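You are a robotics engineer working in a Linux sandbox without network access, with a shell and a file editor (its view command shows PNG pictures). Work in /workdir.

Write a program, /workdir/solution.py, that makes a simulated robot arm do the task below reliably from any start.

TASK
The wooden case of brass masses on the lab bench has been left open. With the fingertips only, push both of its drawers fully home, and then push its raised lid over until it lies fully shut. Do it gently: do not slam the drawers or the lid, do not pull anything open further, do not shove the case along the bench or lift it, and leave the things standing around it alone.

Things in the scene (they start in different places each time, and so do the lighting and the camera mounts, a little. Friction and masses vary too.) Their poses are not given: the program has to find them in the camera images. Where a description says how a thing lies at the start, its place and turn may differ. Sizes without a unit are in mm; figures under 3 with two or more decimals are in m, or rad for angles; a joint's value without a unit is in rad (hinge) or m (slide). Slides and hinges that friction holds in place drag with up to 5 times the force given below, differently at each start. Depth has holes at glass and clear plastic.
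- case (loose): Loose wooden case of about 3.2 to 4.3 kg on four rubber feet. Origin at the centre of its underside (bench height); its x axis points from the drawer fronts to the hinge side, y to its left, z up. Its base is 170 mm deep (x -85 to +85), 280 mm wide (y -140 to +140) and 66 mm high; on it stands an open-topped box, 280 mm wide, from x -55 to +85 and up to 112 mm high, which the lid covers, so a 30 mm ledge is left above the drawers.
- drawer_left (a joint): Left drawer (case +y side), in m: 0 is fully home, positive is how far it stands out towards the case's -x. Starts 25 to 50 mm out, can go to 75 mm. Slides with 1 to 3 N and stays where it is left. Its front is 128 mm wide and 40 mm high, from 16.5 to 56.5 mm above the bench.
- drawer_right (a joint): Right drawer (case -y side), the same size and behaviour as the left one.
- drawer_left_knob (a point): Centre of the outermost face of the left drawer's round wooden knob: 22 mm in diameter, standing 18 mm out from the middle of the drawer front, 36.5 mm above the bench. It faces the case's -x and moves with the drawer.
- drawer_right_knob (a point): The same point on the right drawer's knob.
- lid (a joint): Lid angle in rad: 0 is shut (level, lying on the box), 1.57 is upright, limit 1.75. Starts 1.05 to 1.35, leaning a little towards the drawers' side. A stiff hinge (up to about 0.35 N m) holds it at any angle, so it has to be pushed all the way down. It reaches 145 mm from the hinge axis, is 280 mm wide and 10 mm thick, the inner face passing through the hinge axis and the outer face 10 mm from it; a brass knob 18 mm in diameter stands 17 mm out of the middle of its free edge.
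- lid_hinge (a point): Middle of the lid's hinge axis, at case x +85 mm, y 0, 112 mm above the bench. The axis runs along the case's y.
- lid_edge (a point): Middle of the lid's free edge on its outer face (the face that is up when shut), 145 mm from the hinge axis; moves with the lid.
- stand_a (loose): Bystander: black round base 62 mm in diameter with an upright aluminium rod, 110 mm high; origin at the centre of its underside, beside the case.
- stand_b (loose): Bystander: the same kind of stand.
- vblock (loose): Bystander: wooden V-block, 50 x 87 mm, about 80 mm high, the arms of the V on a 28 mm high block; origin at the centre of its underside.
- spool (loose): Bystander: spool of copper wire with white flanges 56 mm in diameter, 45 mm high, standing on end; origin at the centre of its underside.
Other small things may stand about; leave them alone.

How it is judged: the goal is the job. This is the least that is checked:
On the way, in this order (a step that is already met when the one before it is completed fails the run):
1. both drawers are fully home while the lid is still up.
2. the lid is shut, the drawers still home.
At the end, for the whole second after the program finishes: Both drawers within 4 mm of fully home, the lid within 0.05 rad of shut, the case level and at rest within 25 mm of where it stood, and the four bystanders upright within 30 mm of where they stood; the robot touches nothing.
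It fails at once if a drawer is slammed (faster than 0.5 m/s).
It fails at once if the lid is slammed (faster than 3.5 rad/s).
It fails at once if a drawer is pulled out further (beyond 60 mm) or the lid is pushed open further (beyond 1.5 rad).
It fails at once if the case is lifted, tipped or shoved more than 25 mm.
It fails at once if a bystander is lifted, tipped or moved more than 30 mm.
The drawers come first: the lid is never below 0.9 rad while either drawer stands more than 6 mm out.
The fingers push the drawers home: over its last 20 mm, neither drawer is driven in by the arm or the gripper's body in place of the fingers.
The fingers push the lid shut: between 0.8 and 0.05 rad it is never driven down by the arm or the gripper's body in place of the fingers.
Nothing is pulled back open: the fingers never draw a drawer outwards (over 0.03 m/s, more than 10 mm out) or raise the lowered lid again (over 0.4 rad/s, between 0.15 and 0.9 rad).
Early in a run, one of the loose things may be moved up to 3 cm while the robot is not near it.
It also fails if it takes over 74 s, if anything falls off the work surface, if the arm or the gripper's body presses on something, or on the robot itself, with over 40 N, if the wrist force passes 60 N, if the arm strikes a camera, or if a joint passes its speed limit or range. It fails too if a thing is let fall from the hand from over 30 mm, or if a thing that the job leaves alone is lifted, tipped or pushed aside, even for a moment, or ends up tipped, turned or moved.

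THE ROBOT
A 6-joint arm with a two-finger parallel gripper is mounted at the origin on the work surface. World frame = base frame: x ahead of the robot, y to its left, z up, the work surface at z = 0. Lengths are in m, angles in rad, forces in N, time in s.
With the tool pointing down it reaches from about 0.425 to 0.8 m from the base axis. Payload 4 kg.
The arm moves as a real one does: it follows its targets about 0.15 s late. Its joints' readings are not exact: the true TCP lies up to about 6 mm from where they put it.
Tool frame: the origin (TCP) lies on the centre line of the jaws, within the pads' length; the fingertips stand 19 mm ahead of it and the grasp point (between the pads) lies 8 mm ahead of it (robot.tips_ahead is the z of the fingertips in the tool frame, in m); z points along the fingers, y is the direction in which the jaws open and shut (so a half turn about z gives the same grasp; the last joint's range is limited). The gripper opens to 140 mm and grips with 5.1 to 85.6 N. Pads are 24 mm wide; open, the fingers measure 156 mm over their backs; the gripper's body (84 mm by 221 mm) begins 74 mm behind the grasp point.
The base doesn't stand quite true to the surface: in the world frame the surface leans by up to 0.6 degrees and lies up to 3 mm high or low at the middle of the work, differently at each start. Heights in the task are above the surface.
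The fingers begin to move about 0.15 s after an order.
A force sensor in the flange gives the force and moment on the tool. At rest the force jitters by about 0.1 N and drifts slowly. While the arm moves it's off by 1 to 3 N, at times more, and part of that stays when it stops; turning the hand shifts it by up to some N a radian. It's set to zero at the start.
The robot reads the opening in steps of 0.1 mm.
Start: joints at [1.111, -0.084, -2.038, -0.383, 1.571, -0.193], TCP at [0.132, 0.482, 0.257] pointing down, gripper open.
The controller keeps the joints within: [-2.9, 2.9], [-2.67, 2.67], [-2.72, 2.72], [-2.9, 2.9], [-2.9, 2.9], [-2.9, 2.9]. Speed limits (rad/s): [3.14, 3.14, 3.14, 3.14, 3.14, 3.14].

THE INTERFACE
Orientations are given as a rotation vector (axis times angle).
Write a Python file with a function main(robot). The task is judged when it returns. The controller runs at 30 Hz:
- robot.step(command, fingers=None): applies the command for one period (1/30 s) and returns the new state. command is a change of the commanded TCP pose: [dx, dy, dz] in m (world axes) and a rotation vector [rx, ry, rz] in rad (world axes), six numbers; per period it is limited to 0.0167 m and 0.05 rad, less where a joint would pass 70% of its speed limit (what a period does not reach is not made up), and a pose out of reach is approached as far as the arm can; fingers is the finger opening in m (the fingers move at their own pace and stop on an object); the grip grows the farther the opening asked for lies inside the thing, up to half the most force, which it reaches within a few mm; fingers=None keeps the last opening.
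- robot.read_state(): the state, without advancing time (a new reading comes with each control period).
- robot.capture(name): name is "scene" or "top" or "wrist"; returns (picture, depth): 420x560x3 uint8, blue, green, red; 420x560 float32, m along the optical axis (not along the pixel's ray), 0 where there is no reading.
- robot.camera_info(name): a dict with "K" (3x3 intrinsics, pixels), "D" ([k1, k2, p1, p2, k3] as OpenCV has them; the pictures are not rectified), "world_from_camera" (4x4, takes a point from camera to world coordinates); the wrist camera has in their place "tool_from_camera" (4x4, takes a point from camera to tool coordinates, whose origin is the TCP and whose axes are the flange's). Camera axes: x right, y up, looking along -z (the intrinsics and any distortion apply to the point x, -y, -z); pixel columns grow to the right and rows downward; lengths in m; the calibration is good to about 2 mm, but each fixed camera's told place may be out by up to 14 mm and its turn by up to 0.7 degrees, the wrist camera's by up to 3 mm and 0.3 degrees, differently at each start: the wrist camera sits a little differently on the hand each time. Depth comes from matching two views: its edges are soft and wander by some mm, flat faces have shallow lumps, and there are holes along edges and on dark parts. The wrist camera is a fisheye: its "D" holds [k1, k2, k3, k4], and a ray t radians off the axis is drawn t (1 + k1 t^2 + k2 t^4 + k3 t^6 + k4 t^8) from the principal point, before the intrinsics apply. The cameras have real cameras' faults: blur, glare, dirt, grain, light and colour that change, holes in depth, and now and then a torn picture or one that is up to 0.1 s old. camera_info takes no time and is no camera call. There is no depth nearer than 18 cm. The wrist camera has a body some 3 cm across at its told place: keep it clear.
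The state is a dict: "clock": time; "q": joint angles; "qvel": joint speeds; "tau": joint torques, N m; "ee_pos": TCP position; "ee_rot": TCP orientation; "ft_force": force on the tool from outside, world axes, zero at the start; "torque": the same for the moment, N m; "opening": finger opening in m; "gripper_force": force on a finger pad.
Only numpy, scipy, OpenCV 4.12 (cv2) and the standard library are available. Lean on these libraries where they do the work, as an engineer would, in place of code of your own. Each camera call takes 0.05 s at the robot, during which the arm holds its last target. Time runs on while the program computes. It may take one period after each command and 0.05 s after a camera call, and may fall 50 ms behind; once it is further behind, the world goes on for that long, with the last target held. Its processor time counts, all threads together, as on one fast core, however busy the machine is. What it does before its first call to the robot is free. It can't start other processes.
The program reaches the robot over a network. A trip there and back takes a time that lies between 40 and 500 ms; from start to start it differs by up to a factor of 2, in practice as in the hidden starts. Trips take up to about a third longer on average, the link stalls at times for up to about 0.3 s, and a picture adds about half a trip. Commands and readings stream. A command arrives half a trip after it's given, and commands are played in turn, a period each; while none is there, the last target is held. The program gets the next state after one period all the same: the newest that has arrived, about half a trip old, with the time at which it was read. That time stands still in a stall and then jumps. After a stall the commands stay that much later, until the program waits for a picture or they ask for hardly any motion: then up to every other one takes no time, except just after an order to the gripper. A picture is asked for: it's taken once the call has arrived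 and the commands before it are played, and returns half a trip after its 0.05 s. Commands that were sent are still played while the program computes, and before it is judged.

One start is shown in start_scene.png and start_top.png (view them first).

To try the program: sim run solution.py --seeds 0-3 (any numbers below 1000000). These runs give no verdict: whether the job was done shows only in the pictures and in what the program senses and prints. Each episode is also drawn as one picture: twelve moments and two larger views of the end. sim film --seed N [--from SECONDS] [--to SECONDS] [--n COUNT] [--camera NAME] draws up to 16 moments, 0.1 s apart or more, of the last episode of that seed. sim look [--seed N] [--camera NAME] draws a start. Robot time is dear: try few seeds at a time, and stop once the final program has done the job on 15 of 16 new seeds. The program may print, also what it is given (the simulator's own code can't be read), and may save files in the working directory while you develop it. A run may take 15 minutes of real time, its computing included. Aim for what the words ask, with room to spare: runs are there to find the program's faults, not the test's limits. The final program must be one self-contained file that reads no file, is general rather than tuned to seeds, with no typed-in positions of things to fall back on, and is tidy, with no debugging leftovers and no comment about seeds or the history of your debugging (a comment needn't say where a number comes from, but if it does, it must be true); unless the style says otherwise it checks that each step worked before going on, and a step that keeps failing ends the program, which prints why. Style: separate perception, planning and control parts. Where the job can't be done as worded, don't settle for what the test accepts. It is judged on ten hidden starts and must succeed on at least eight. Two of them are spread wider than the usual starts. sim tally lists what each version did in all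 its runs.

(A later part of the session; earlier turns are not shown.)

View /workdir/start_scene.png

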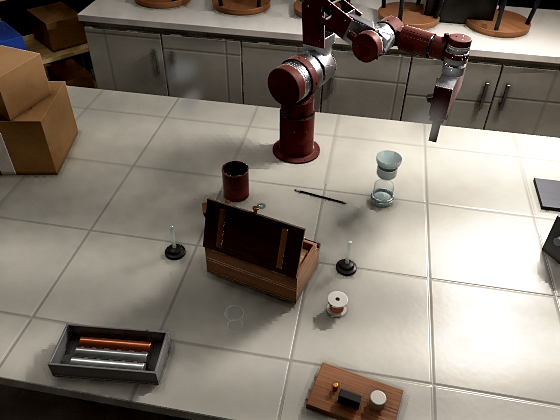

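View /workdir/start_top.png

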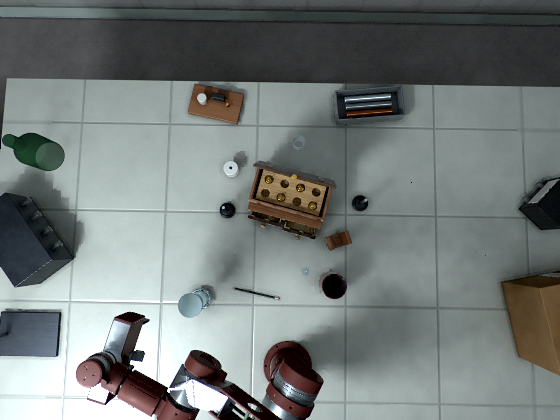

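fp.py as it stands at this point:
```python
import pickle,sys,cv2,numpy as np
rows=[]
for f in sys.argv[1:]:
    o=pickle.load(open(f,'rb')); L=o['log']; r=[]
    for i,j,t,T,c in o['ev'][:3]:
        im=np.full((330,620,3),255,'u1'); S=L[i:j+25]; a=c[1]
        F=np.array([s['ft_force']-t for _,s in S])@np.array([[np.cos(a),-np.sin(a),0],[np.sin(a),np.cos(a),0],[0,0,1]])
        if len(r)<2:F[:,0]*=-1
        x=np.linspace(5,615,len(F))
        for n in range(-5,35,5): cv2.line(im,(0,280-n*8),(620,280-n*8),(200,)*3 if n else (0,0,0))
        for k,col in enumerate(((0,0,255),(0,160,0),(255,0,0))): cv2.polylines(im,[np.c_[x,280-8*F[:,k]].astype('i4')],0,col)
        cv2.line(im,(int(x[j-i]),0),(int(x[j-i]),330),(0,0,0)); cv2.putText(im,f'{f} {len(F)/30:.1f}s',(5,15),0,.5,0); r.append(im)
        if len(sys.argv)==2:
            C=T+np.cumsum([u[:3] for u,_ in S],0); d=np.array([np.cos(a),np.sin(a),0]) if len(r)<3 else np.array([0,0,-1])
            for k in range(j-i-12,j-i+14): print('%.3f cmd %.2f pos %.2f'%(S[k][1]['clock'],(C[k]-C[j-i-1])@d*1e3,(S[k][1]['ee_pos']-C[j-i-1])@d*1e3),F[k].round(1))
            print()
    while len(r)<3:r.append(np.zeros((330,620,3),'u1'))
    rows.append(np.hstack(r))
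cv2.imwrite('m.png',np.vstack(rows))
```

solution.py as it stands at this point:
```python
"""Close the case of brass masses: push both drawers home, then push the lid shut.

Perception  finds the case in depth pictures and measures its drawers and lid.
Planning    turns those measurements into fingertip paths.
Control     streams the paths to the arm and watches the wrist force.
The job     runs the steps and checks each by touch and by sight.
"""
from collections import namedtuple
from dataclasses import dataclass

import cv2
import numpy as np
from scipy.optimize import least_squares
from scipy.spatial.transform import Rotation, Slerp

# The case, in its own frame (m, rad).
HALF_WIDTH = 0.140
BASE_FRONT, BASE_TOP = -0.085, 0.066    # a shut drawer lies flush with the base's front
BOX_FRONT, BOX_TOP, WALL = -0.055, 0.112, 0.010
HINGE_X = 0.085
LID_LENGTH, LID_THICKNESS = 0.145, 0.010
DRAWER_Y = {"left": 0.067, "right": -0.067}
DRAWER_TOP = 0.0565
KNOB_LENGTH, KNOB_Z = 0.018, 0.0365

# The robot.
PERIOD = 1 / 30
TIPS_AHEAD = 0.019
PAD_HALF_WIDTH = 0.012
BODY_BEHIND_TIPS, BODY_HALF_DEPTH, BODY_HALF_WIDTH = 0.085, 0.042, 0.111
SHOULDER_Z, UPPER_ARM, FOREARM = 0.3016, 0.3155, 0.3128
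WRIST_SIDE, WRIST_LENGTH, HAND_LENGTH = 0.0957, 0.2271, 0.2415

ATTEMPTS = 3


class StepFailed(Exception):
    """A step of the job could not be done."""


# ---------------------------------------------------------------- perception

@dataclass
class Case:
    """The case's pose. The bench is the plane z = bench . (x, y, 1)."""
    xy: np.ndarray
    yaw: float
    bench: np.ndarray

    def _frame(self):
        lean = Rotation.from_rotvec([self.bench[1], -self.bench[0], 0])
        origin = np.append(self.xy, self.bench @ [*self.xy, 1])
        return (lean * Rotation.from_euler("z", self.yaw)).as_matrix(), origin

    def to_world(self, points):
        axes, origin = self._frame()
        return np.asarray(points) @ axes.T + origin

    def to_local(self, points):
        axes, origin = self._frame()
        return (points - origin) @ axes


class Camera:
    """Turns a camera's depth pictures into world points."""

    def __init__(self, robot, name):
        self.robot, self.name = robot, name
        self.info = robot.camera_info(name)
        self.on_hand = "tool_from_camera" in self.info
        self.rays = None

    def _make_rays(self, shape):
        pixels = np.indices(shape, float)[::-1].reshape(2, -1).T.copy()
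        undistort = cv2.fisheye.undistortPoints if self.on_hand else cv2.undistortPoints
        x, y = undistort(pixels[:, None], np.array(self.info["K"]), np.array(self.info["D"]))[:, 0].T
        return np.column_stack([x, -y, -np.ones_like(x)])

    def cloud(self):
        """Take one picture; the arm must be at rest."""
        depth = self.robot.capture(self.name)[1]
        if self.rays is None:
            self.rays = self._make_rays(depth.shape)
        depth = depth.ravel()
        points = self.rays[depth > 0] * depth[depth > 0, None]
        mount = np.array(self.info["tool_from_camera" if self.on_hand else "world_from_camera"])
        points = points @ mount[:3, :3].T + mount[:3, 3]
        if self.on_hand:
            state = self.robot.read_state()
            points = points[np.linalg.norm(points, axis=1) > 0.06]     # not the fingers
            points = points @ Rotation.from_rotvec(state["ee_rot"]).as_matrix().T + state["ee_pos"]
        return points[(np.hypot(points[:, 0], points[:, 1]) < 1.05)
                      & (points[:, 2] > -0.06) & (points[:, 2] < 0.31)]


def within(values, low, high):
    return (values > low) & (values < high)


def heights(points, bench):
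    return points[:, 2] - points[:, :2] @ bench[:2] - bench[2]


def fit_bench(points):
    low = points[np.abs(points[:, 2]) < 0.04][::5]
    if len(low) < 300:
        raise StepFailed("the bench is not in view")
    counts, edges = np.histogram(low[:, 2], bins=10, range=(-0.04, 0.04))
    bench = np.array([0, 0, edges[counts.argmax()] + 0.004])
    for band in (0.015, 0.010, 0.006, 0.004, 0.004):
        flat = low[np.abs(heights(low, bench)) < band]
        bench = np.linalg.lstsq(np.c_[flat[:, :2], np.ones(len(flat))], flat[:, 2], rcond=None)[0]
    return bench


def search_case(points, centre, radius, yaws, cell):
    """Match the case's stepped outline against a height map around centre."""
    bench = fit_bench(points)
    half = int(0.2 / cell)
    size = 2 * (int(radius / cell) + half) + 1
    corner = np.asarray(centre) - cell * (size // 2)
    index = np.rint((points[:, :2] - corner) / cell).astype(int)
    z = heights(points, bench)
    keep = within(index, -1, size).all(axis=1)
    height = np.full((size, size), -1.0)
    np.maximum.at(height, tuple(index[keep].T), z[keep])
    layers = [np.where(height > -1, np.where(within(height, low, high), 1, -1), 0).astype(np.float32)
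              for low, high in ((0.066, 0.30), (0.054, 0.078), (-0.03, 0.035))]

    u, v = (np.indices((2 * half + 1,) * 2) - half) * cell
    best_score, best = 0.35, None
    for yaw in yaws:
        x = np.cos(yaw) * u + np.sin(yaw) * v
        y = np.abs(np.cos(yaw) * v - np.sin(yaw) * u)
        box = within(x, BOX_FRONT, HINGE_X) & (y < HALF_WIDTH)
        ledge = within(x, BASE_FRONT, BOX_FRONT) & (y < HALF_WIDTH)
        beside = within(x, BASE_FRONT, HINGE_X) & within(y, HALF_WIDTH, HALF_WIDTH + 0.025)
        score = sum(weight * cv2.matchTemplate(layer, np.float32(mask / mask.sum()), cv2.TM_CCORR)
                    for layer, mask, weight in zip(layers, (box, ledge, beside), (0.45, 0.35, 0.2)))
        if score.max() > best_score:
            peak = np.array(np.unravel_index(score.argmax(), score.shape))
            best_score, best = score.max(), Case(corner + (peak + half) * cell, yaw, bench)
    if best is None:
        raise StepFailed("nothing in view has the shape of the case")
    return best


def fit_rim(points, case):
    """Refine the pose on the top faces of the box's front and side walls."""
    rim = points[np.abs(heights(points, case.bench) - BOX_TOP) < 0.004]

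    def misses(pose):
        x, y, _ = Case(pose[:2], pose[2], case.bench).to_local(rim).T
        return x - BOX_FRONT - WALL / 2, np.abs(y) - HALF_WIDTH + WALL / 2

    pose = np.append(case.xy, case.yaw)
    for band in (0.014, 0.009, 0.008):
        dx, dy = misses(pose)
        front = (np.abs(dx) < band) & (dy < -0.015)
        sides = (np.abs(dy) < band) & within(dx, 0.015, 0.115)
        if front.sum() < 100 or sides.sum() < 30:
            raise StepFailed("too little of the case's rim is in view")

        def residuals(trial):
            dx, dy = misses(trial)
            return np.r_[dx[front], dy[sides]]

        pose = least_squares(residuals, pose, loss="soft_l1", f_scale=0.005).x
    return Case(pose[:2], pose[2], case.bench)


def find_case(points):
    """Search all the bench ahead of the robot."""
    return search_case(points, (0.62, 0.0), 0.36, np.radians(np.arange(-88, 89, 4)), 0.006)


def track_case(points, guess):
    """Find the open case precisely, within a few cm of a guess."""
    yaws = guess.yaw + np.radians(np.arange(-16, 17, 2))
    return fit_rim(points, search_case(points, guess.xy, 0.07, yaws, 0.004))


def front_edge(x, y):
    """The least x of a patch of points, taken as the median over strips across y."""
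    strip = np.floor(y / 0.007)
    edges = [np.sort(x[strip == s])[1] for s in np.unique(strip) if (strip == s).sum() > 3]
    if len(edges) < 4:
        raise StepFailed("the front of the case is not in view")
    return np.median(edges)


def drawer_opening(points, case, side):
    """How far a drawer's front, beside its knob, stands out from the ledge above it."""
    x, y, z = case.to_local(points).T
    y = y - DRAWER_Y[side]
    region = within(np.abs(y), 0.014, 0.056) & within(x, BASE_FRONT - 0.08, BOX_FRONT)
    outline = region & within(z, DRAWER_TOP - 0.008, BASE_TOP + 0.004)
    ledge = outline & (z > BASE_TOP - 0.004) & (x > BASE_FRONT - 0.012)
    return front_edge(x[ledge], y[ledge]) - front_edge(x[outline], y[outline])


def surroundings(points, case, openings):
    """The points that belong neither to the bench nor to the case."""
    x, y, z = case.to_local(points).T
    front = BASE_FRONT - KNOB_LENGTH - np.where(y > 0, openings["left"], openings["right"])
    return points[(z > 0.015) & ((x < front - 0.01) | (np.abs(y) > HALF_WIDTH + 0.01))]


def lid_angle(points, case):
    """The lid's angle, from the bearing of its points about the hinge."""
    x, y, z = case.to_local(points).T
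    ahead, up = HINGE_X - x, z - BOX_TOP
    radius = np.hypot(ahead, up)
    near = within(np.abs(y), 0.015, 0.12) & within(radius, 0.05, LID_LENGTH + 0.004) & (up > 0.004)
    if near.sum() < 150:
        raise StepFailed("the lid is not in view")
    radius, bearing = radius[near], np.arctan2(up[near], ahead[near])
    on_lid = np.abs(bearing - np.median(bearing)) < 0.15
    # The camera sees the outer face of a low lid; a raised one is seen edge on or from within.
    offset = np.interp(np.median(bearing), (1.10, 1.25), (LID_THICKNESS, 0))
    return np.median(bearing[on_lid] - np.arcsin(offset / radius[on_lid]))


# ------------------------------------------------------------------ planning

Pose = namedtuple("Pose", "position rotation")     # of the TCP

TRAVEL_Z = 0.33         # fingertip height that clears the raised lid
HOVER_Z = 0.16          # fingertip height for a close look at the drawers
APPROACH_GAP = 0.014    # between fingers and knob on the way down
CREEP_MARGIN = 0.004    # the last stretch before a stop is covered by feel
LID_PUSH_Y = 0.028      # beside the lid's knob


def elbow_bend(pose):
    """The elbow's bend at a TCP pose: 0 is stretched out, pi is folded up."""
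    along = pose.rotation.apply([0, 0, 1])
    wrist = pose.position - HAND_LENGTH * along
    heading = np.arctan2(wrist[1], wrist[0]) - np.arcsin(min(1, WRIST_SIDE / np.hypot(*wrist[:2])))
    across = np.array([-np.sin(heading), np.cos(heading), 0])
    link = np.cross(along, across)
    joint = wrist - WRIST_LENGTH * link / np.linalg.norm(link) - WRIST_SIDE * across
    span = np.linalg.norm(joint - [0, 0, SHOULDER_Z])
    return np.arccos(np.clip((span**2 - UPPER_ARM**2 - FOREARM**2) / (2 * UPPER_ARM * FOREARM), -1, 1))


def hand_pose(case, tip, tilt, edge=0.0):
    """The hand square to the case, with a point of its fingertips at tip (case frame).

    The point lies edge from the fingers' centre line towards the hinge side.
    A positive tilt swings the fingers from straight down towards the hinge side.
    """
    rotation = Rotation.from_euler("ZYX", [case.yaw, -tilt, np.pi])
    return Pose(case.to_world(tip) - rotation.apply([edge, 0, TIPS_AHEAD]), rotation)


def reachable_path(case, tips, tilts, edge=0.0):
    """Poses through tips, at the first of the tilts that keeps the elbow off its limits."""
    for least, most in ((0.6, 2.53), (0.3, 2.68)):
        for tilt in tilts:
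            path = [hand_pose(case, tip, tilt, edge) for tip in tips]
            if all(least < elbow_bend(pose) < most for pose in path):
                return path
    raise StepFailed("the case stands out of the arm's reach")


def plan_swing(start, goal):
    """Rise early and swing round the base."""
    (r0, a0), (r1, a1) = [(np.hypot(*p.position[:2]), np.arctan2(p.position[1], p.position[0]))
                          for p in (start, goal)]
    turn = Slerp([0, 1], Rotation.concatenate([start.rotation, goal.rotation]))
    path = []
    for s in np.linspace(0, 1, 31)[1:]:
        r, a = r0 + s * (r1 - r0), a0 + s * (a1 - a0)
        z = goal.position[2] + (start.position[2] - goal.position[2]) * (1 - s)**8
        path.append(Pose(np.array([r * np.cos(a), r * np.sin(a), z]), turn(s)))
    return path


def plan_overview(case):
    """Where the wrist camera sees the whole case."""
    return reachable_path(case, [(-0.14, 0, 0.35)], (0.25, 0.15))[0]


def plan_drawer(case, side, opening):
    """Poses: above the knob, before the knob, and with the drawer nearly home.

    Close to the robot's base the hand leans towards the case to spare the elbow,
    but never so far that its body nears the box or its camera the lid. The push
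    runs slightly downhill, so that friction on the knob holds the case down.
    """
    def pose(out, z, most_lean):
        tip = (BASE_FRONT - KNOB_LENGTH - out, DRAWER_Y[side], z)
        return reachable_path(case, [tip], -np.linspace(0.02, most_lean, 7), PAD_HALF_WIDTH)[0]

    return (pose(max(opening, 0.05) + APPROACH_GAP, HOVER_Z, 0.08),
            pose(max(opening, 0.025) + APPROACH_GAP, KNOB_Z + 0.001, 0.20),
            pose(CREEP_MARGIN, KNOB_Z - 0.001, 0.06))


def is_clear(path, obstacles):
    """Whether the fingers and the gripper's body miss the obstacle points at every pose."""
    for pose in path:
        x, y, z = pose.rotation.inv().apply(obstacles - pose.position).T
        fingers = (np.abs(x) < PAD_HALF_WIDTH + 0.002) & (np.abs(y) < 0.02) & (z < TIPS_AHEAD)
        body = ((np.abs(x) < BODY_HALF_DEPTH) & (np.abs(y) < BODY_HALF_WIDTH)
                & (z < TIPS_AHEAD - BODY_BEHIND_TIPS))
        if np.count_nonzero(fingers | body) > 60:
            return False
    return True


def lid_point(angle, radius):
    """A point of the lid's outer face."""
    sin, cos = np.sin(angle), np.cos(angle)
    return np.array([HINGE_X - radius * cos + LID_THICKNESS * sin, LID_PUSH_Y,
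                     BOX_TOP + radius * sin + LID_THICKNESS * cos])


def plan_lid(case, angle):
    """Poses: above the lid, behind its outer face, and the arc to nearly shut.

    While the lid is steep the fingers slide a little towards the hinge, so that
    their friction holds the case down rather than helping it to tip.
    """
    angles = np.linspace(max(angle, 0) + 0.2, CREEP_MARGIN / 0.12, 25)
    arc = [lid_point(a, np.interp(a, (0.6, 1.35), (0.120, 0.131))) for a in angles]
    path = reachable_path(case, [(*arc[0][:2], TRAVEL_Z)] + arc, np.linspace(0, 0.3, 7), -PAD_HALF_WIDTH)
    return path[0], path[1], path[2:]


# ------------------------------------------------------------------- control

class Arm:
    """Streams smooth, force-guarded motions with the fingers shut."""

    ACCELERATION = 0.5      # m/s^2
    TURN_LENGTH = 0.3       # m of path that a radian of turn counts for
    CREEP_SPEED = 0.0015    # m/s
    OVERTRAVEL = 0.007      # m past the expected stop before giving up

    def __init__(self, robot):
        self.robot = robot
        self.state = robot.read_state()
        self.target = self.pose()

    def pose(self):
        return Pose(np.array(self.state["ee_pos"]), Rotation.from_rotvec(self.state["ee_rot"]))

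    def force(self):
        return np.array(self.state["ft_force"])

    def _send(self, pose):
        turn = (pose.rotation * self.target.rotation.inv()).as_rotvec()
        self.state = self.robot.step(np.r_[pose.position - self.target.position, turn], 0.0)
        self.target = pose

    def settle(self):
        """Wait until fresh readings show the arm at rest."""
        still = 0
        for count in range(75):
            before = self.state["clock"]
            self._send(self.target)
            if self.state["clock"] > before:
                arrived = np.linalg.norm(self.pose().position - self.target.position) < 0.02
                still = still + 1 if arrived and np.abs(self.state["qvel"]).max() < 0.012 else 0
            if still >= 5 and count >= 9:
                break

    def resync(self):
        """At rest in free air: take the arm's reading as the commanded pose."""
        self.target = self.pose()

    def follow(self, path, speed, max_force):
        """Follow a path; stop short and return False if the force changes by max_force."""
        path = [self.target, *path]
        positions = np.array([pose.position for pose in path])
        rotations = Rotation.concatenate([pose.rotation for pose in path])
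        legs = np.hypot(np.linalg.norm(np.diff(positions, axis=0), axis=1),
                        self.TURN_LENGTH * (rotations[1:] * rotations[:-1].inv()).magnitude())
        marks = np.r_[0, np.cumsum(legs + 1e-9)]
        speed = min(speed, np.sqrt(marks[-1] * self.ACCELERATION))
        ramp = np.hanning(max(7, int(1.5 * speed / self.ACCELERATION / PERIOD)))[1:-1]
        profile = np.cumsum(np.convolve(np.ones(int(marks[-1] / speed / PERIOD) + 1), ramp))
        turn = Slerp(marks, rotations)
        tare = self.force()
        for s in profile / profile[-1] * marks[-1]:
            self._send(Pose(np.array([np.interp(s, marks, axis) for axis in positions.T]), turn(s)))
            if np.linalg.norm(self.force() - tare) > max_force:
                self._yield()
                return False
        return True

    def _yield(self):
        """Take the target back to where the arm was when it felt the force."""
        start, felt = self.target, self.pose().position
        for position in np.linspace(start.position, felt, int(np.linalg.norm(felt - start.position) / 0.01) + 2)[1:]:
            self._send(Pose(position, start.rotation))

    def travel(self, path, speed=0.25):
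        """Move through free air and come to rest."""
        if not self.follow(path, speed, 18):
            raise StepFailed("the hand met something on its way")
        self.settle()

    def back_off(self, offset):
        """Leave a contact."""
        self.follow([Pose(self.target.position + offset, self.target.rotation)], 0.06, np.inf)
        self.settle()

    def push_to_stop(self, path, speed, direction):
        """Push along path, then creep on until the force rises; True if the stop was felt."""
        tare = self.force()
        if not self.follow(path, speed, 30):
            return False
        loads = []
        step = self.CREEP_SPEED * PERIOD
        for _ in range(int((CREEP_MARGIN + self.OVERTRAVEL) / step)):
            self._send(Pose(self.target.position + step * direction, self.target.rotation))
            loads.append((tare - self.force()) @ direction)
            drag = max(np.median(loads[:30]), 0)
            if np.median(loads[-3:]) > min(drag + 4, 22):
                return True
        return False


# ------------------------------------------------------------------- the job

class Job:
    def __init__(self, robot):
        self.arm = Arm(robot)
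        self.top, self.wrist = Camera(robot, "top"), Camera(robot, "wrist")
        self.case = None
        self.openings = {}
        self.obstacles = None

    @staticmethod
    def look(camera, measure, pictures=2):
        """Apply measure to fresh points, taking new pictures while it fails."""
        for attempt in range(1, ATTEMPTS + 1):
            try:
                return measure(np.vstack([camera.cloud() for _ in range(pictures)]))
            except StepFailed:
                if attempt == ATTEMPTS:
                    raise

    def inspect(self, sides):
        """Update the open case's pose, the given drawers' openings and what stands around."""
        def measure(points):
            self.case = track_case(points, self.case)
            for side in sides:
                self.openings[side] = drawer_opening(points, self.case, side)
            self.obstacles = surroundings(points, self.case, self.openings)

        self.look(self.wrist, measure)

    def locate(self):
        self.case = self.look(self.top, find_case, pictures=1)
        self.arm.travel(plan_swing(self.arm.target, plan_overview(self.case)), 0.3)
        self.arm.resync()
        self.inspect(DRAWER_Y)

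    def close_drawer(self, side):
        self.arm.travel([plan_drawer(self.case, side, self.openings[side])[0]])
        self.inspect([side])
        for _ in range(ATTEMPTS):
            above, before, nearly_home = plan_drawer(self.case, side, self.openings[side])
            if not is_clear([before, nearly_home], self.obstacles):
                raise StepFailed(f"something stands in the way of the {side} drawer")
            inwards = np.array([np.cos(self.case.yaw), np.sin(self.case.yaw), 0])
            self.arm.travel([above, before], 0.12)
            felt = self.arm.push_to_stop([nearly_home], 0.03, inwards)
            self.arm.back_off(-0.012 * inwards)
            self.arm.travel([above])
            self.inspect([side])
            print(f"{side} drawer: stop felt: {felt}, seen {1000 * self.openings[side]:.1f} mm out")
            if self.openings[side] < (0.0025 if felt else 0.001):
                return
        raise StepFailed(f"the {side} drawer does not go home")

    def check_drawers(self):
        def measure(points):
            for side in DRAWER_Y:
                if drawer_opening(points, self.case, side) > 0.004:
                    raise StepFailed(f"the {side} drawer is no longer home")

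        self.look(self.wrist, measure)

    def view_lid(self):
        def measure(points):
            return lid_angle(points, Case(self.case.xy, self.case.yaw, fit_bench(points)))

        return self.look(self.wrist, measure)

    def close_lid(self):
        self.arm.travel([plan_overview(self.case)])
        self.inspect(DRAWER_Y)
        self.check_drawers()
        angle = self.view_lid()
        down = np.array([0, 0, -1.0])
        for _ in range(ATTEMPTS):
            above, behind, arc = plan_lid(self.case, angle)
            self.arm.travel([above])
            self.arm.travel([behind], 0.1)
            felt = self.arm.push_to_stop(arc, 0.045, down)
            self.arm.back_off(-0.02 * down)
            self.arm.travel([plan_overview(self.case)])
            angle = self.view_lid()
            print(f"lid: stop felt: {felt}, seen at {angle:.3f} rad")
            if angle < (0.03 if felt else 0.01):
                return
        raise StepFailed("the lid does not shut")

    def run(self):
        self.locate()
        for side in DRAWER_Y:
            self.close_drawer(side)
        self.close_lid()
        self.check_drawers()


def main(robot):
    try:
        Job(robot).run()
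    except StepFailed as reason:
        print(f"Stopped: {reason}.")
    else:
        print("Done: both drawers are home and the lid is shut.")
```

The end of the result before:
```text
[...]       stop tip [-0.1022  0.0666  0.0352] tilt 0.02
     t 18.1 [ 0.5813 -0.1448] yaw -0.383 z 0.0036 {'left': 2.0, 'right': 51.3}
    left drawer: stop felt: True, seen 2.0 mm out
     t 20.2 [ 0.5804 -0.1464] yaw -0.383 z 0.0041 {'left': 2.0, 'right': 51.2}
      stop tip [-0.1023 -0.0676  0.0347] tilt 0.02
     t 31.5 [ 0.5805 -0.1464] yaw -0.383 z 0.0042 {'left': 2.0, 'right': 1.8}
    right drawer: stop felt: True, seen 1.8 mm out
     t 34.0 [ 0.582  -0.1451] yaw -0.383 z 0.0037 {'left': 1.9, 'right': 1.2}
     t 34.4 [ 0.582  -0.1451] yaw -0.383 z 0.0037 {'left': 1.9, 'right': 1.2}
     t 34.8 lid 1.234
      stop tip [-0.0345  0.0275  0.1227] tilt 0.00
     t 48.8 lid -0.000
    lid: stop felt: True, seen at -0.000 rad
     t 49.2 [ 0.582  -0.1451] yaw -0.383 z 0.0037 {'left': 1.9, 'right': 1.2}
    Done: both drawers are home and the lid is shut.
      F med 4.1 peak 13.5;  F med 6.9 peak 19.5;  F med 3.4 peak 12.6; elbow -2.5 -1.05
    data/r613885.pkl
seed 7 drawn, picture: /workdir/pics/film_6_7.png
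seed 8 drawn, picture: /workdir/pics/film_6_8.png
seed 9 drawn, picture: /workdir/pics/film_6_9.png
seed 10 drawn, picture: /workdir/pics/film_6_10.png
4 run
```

```bash
cd /workdir; python3 fp.py data/r624776.pkl | tail -28; python3 fp.py data/r582212.pkl data/r566985.pkl data/r624776.pkl data/r613885.pkl
```

View /workdir/m.png

View /workdir/pics/film_6_9.png

```text

47.175 cmd -0.55 pos -3.93 [-8.4 -0.2  8.2]
47.192 cmd -0.50 pos -3.88 [-8.1 -0.3  8.5]
47.242 cmd -0.45 pos -3.84 [-8.3 -0.4  8.2]
47.275 cmd -0.40 pos -3.74 [-8.1 -0.4  8.4]
47.308 cmd -0.35 pos -3.69 [-8.2 -0.2  8.4]
47.342 cmd -0.30 pos -3.66 [-8.3 -0.   8.2]
47.375 cmd -0.25 pos -3.59 [-8.4 -0.3  8.2]
47.408 cmd -0.20 pos -3.55 [-8.5 -0.3  8.4]
47.442 cmd -0.15 pos -3.48 [-8.3 -0.2  8.3]
47.458 cmd -0.10 pos -3.45 [-8.3 -0.4  8.2]
47.517 cmd -0.05 pos -3.39 [-8.5 -0.4  8.5]
47.533 cmd 0.00 pos -3.34 [-8.2 -0.2  8.7]
47.583 cmd -0.15 pos -3.28 [-8.4 -0.5  8.5]
47.617 cmd -0.76 pos -3.22 [-8.6 -0.3  8.4]
47.633 cmd -1.97 pos -3.20 [-8.6 -0.1  8.4]
47.667 cmd -3.64 pos -3.12 [-8.8 -0.3  8.7]
47.708 cmd -5.45 pos -3.15 [-5.4 -0.6  5.4]
47.750 cmd -7.27 pos -3.16 [-4.8  0.1  6.6]
47.775 cmd -9.09 pos -3.19 [-2.3 -0.1  3.1]
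47.808 cmd -10.91 pos -3.16 [-3.7 -0.3  5.5]
47.842 cmd -12.73 pos -3.21 [ 0.1 -0.7  2.8]
47.867 cmd -14.55 pos -3.21 [ 1.7 -0.3  1.2]
47.900 cmd -16.36 pos -3.24 [ 0.2 -0.6 -0.1]
47.942 cmd -18.03 pos -3.73 [ 0.6 -0.1 -1.1]
47.958 cmd -19.24 pos -4.24 [ 0.5 -0.3 -0.9]
48.008 cmd -19.85 pos -6.79 [ 0.5 -0.1 -0.4]
```

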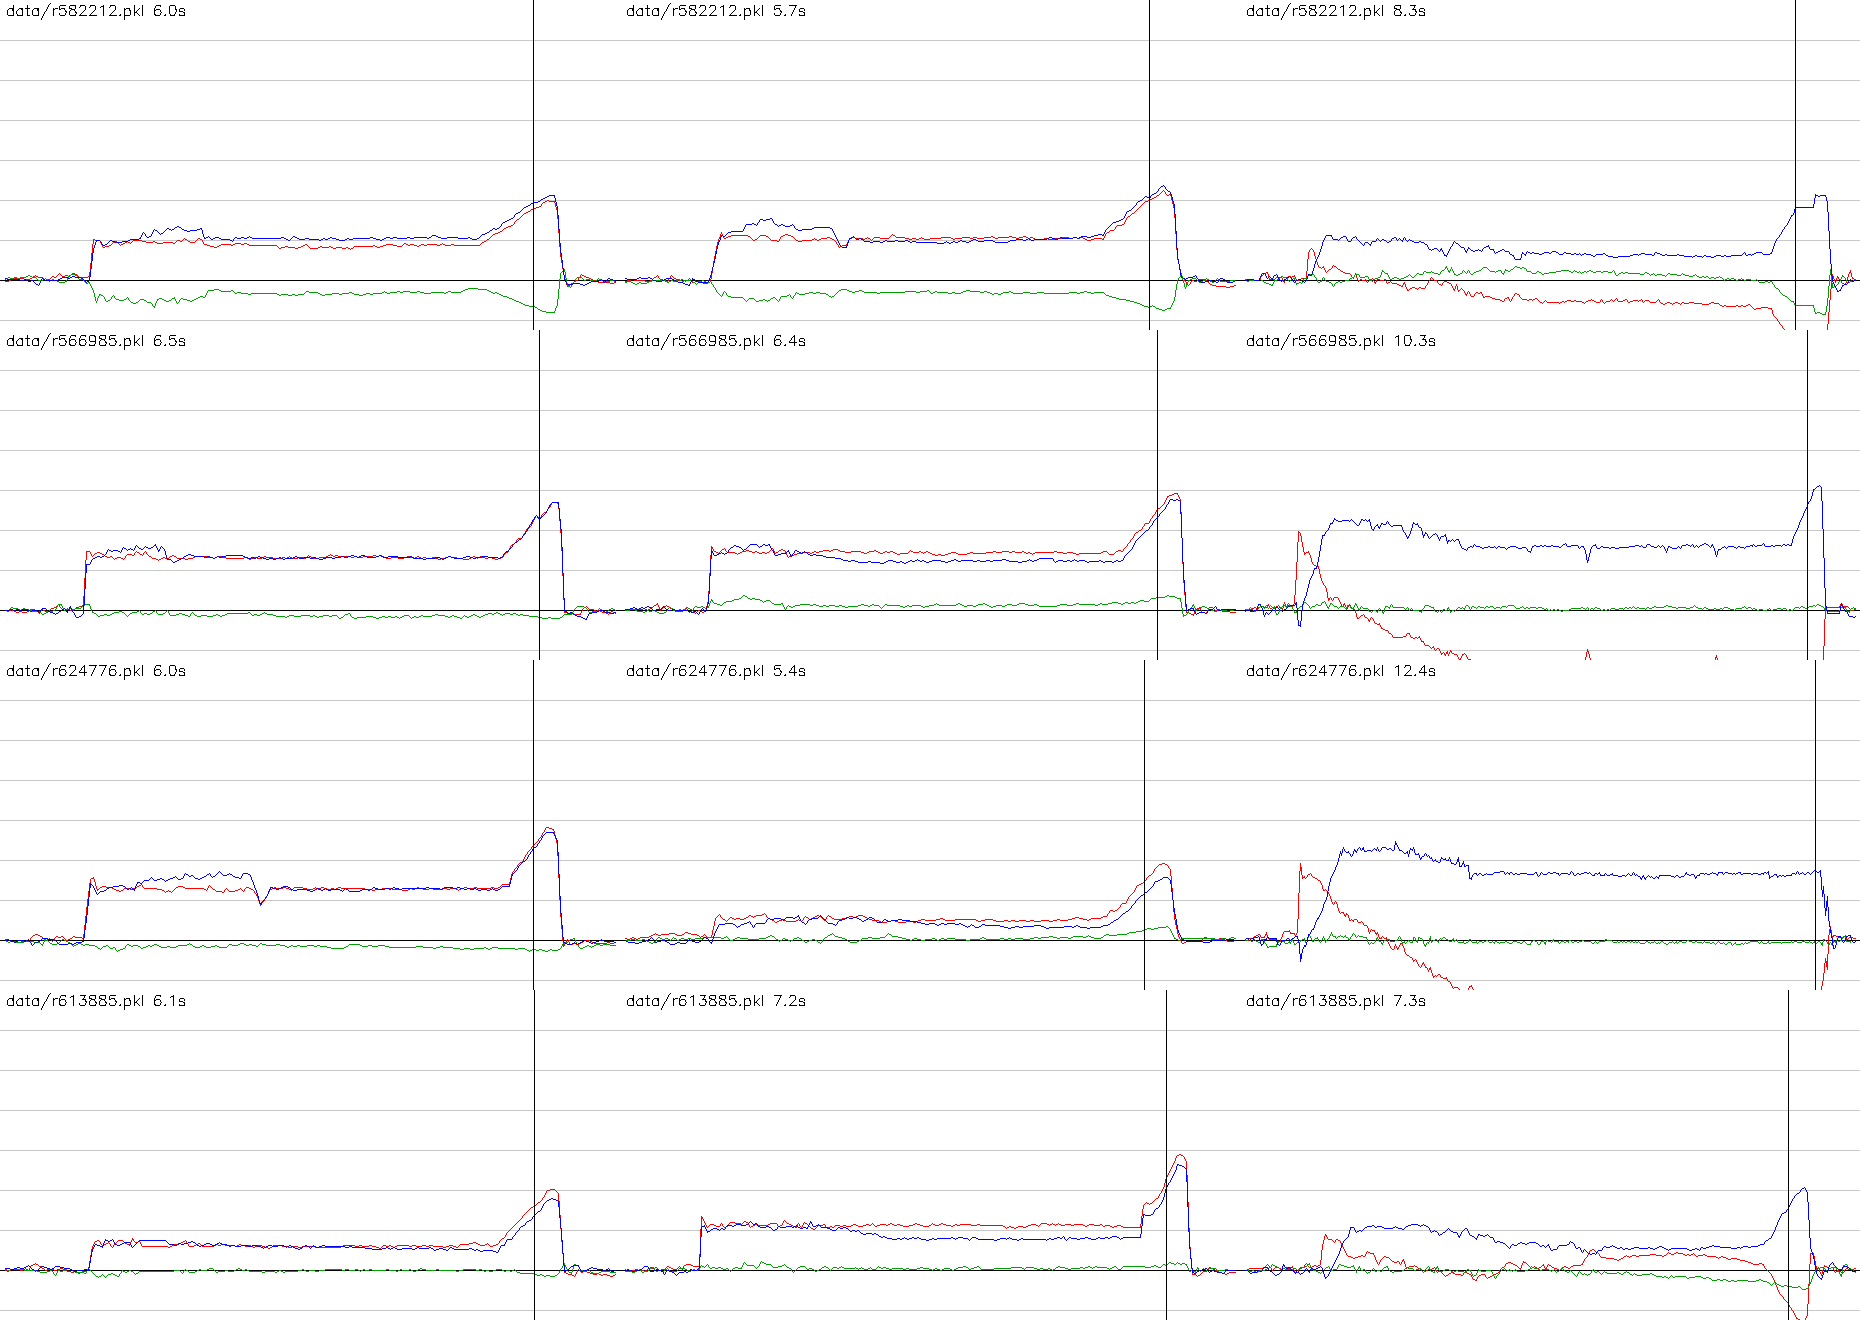

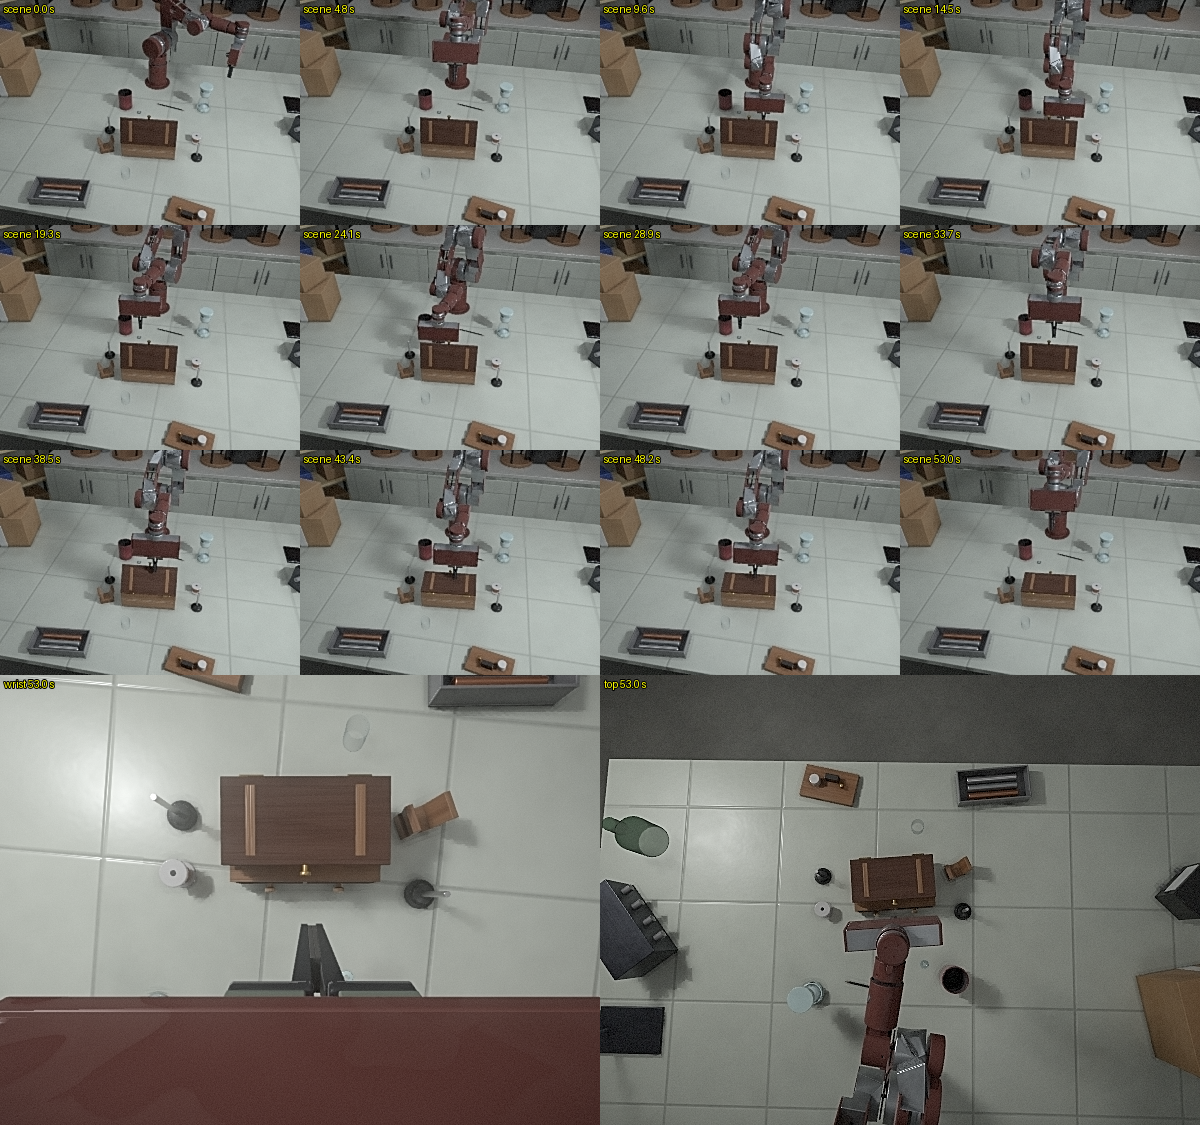

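```bash
cd /workdir; sed -n '1,/s=s\[:i\]/p' ed.py > edh.py; cp edh.py ed2.py; cat >> ed2.py <<'E'
blk("        loads = []","# ------------------------------------------------------------------- the job",'''        loads = []
        start, step = self.target.position, self.CREEP_SPEED * PERIOD
        limit = CREEP_MARGIN + self.OVERTRAVEL
        for _ in range(int(2 * limit / step)):      # under load the arm trails its target
            self._send(Pose(self.target.position + step * direction, self.target.rotation))
            loads.append((tare - self.force()) @ direction)
            drag = max(np.median(loads[:30]), 0)
            if np.median(loads[-3:]) > min(drag + 4, 22):
                return True
            if (self.pose().position - start) @ direction > limit:
                break
        return False


''')
rep("DRAWER_TOP - 0.008, BASE_TOP + 0.004","DRAWER_TOP - 0.004, BASE_TOP + 0.004")
rep("(z > BASE_TOP - 0.004)","(z > DRAWER_TOP + 0.003)")
open('solution.py','w').write(s)
E
python3 ed2.py; cat > off.py <<'E'
import pickle,glob,sys,numpy as np
from solution import *
class Fake:
    def __init__(s,o): s.o=o;s.k=0
    def camera_info(s,n): return s.o['info'][n]
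    def capture(s,n): s.k+=1; return s.o['shots'][s.k][1:3]
    def read_state(s): return s.o['shots'][s.k][3]
for f in sorted(glob.glob('data/r*.pkl')):
    o=pickle.load(open(f,'rb')); r=Fake(o); cam=Camera(r,'wrist'); c=Case(*o['ev'][0][4]); out=[]
    for k in range((len(o['shots'])-1)//2):
        P=np.vstack([cam.cloud(),cam.cloud()])
        if k<6:c=track_case(P,c)
        out.append('/'.join('%.1f'%(1e3*drawer_opening(P,c,s)) for s in DRAWER_Y))
    print(f,*out)
# reach map
for x in (.50,.53,.56,.6,.64,.68,.72,.75):
    row=[]
    for y,yaw in ((0,0),(0,.6),(0,-.6),(.2,-.3),(.2,.6),(-.2,.3),(-.2,-.6)):
        c=Case(np.array([x,y]),yaw,np.zeros(3))
        try:
            a,b,arc=plan_lid(c,1.38); P=[plan_overview(c),*plan_drawer(c,'left',.052),*plan_drawer(c,'right',.052),a,b,*arc]; e=[elbow_bend(p) for p in P]; row.append('%.2f-%.2f'%(min(e),max(e)))
        except StepFailed: row.append('   FAIL  ')
    print(x,*row)
print(max(abs(elbow_bend(Pose(s['ee_pos'],Rotation.from_rotvec(s['ee_rot'])))+s['q'][2]) for _,s in o['log'][::10]))
E
python3 off.py
```

```text
data/r547469.pkl 37.6/50.4 38.6/50.9 1.3/50.8 1.4/51.0 1.3/1.4 1.1/1.0 0.7/0.7 1.0/0.8
data/r566985.pkl 34.7/33.6 35.9/33.5 1.0/33.5 1.1/33.8 1.2/1.1 1.1/1.1 1.1/0.6 0.7/0.2 1.0/0.5 1.0/1.0
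data/r582212.pkl 41.4/26.9 41.9/27.8 1.2/27.5 1.1/27.6 1.0/1.0 0.9/0.2 1.1/0.2 0.9/0.3 0.9/1.0 1.0/1.0
data/r613885.pkl 34.4/50.7 34.2/50.5 1.3/50.9 1.1/50.4 1.4/1.2 1.4/1.0 0.8/0.9 1.3/0.2 1.2/1.1 0.8/1.1
data/r624776.pkl 50.9/50.2 50.9/51.3 1.3/51.1 1.0/50.8 1.0/1.3 0.6/0.2 1.0/1.0 1.3/1.0 1.1/1.0 0.9/1.0
0.5 1.44-2.67    FAIL      FAIL   1.30-2.66 1.31-2.66 1.43-2.67 1.27-2.66
0.53 1.32-2.67 1.44-2.66 1.33-2.67 1.17-2.52 1.19-2.52 1.31-2.65 1.13-2.52
0.56 1.18-2.51 1.32-2.67 1.19-2.67 1.02-2.52 1.05-2.51 1.17-2.52 0.98-2.51
0.6 0.97-2.52 1.13-2.51 0.98-2.51 0.78-2.44 0.83-2.47 0.96-2.44 0.73-2.47
0.64 0.69-2.38 0.91-2.42 0.71-2.42 0.73-2.31 0.68-2.34 0.69-2.31 0.71-2.34
0.68 0.67-2.24 0.61-2.28 0.65-2.28 0.66-2.18 0.66-2.20 0.63-2.18 0.67-2.20
0.72 0.61-2.10 0.68-2.13 0.68-2.13 0.37-2.04 0.60-2.06 0.69-2.04 0.40-2.06
0.75 0.63-1.99 0.67-2.02 0.32-2.02    FAIL   0.44-1.95 0.35-1.93    FAIL  
0.00017804807738974748
```

```bash
cd /workdir; for s in $(seq 20 59); do sim look --seed $s --camera top; done | awk '{print $2}' > l.txt; python3 -c "
import cv2,numpy as np
im=[cv2.resize(cv2.imread(f.strip())[100:360,150:420],(243,234)) for f in open('l.txt')]
for k,i in enumerate(im): cv2.putText(i,str(20+k),(3,18),0,.6,(0,0,255),2)
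cv2.imwrite('m.png',np.vstack([np.hstack(im[i:i+8]) for i in range(0,40,8)]))"
```

View /workdir/m.png

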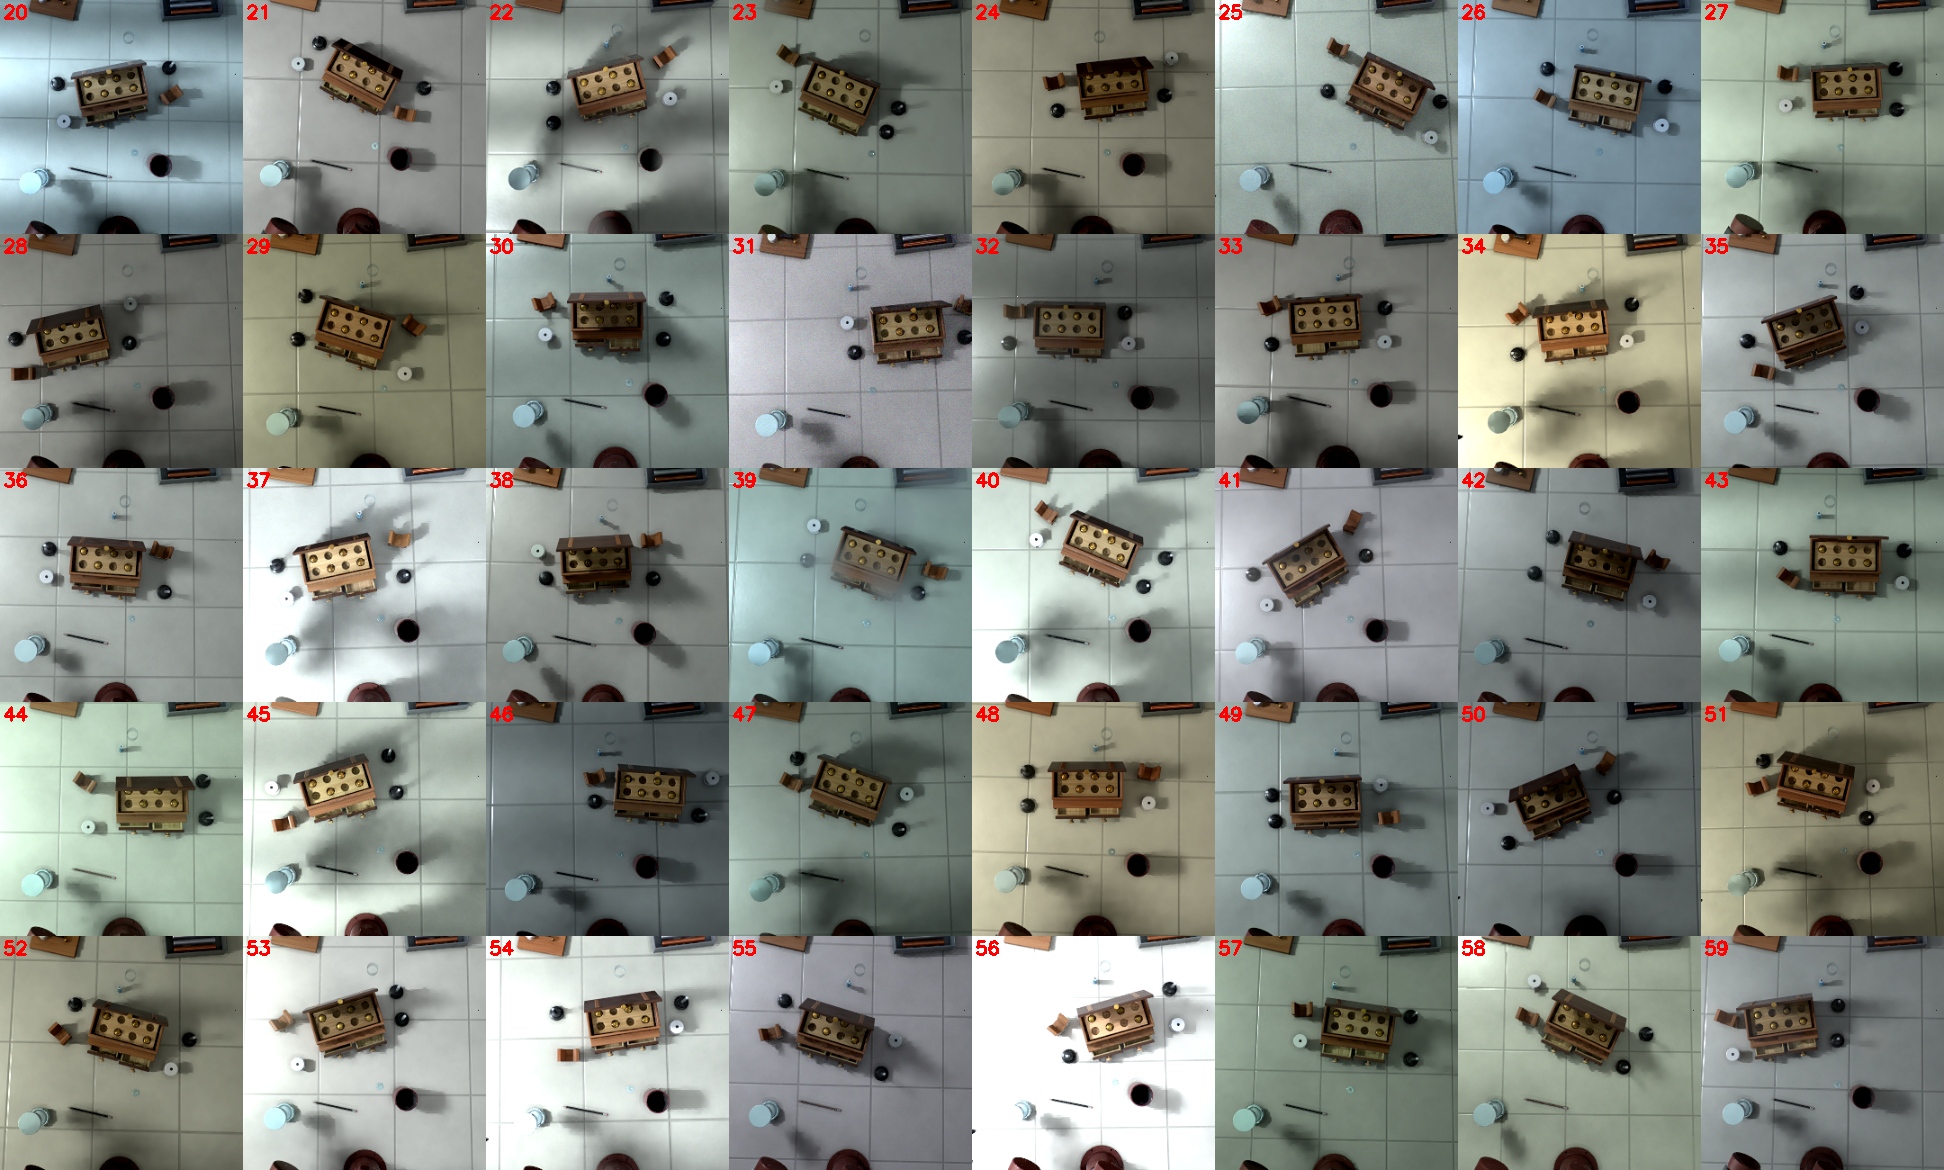

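```bash
cd /workdir; cat solution.py tail.py > dev.py; sim run dev.py --seeds 46,50,52,56
```

```text
seed 46: ran (46.06 s, 0.9 s of it while the program computed)
  peaks (forces smoothed over 0.04 s; joint_speed as a share of its limit): {'wrist_N': 18.71, 'joint_speed': 0.43}
  printed:
     t 0.2 [ 0.608 -0.186] yaw -0.070 z -0.0076 {}
     t 5.1 [ 0.6145 -0.1779] yaw -0.087 z 0.0071 {'left': 27.4, 'right': 30.0}
     t 7.6 [ 0.6144 -0.1769] yaw -0.090 z 0.0062 {'left': 26.7, 'right': 30.0}
      stop tip [-0.1063  0.0661  0.0344] tilt 0.02
     t 15.4 [ 0.6146 -0.1765] yaw -0.089 z 0.0064 {'left': 1.0, 'right': 30.0}
    left drawer: stop felt: True, seen 1.0 mm out
     t 17.5 [ 0.6136 -0.1793] yaw -0.090 z 0.0064 {'left': 1.0, 'right': 30.8}
      stop tip [-0.1063 -0.0677  0.0349] tilt 0.02
     t 25.0 [ 0.6137 -0.1794] yaw -0.091 z 0.0066 {'left': 1.0, 'right': 0.9}
    right drawer: stop felt: True, seen 0.9 mm out
     t 27.4 [ 0.615  -0.1779] yaw -0.087 z 0.0073 {'left': 1.0, 'right': 1.1}
     t 27.9 [ 0.615  -0.1779] yaw -0.087 z 0.0073 {'left': 1.0, 'right': 1.1}
     t 28.3 lid 1.270
      stop tip [-0.0346  0.0275  0.1199] tilt 0.00
     t 44.2 lid 0.001
    lid: stop felt: True, seen at 0.001 rad
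     t 44.6 [ 0.615  -0.1779] yaw -0.087 z 0.0073 {'left': 1.0, 'right': 1.1}
    Done: both drawers are home and the lid is shut.
      F med 8.8 peak 18.5;  F med 4.7 peak 13.7;  F med 4.3 peak 14.6; elbow -2.36 -0.85
    data/r599307.pkl
seed 50: ran (47.64 s, 0.93 s of it while the program computed)
  peaks (forces smoothed over 0.04 s; joint_speed as a share of its limit): {'wrist_N': 21.23, 'joint_speed': 0.36}
  printed:
     t 0.2 [0.554 0.126] yaw 0.419 z -0.0018 {}
     t 4.0 [0.5711 0.1428] yaw 0.389 z 0.0032 {'left': 44.2, 'right': 28.2}
     t 6.4 [0.571  0.1431] yaw 0.390 z 0.0029 {'left': 44.2, 'right': 28.2}
      stop tip [-0.1038  0.0665  0.0346] tilt 0.02
     t 16.2 [0.5713 0.1428] yaw 0.390 z 0.0030 {'left': 1.0, 'right': 28.2}
    left drawer: stop felt: True, seen 1.0 mm out
     t 18.2 [0.572  0.1412] yaw 0.390 z 0.0032 {'left': 1.0, 'right': 27.9}
      stop tip [-0.1038 -0.0675  0.035 ] tilt 0.02
     t 27.1 [0.5721 0.1413] yaw 0.390 z 0.0033 {'left': 1.0, 'right': 0.8}
    right drawer: stop felt: True, seen 0.8 mm out
     t 29.5 [0.5716 0.1434] yaw 0.390 z 0.0033 {'left': 1.1, 'right': 1.2}
     t 29.8 [0.5716 0.1434] yaw 0.390 z 0.0033 {'left': 1.1, 'right': 1.2}
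     t 30.1 lid 1.130
      stop tip [-0.034   0.0263  0.1213] tilt 0.01
     t 45.9 lid 0.003
    lid: stop felt: True, seen at 0.003 rad
     t 46.2 [0.5716 0.1434] yaw 0.390 z 0.0033 {'left': 1.1, 'right': 1.2}
    Done: both drawers are home and the lid is shut.
      F med 8.0 peak 18.2;  F med 5.6 peak 15.0;  F med 10.8 peak 21.6; elbow -2.52 -1.21
    data/r607567.pkl
seed 52: ran (50.73 s, 0.95 s of it while the program computed)
  peaks (forces smoothed over 0.04 s; joint_speed as a share of its limit): {'wrist_N': 21.17, 'joint_speed': 0.38}
  printed:
     t 0.3 [ 0.596 -0.03 ] yaw -0.209 z -0.0017 {}
     t 4.8 [ 0.5963 -0.009 ] yaw -0.235 z 0.0002 {'left': 36.3, 'right': 45.8}
     t 7.2 [ 0.5959 -0.0083] yaw -0.239 z 0.0002 {'left': 36.8, 'right': 45.8}
      stop tip [-0.1014  0.0666  0.0349] tilt 0.02
     t 18.3 [ 0.5961 -0.0083] yaw -0.239 z 0.0005 {'left': 1.0, 'right': 45.8}
    left drawer: stop felt: True, seen 1.0 mm out
     t 20.4 [ 0.5958 -0.0098] yaw -0.240 z 0.0008 {'left': 1.0, 'right': 45.5}
      stop tip [-0.1016 -0.0675  0.0353] tilt 0.02
     t 31.4 [ 0.5958 -0.0097] yaw -0.239 z 0.0009 {'left': 1.0, 'right': 1.1}
    right drawer: stop felt: True, seen 1.1 mm out
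     t 33.9 [ 0.5965 -0.0084] yaw -0.239 z 0.0003 {'left': 0.5, 'right': 1.0}
     t 34.3 [ 0.5965 -0.0084] yaw -0.239 z 0.0003 {'left': 0.5, 'right': 1.0}
     t 34.6 lid 1.249
      stop tip [-0.0339  0.0276  0.1246] tilt 0.00
     t 49.0 lid 0.004
    lid: stop felt: True, seen at 0.004 rad
     t 49.3 [ 0.5965 -0.0084] yaw -0.239 z 0.0003 {'left': 0.5, 'right': 1.0}
    Done: both drawers are home and the lid is shut.
      F med 11.3 peak 21.6;  F med 3.7 peak 12.7;  F med 7.4 peak 16.9; elbow -2.51 -1.07
    data/r609088.pkl
seed 56: ran (50.0 s, 0.93 s of it while the program computed)
  peaks (forces smoothed over 0.04 s; joint_speed as a share of its limit): {'wrist_N': 20.76, 'joint_speed': 0.35}
  printed:
     t 0.3 [ 0.602 -0.078] yaw 0.279 z 0.0018 {}
     t 4.8 [ 0.6004 -0.0648] yaw 0.262 z 0.0072 {'left': 35.7, 'right': 32.1}
     t 7.3 [ 0.5993 -0.0639] yaw 0.261 z 0.0059 {'left': 36.5, 'right': 32.1}
      stop tip [-0.1056  0.0662  0.0341] tilt 0.02
     t 16.3 [ 0.5993 -0.0636] yaw 0.261 z 0.0061 {'left': 1.4, 'right': 32.1}
    left drawer: stop felt: True, seen 1.4 mm out
     t 18.5 [ 0.5999 -0.0666] yaw 0.260 z 0.0057 {'left': 1.4, 'right': 31.9}
      stop tip [-0.1057 -0.0679  0.0343] tilt 0.02
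     t 27.2 [ 0.6    -0.0666] yaw 0.259 z 0.0058 {'left': 1.4, 'right': 1.0}
    right drawer: stop felt: True, seen 1.0 mm out
     t 29.9 [ 0.6007 -0.0646] yaw 0.262 z 0.0075 {'left': 1.0, 'right': 1.1}
     t 30.2 [ 0.6007 -0.0646] yaw 0.262 z 0.0075 {'left': 1.0, 'right': 1.1}
     t 30.7 lid 1.257
      stop tip [-0.0352  0.0261  0.1192] tilt 0.00
     t 48.2 lid -0.004
    lid: stop felt: True, seen at -0.004 rad
     t 48.6 [ 0.6007 -0.0646] yaw 0.262 z 0.0075 {'left': 1.0, 'right': 1.1}
    Done: both drawers are home and the lid is shut.
      F med 11.1 peak 21.2;  F med 10.6 peak 19.7;  F med 8.1 peak 19.3; elbow -2.52 -1.1
    data/r592742.pkl
seed 46 drawn, picture: /workdir/pics/film_10_46.png
seed 50 drawn, picture: /workdir/pics/film_10_50.png
seed 52 drawn, picture: /workdir/pics/film_10_52.png
seed 56 drawn, picture: /workdir/pics/film_10_56.png
4 run
```

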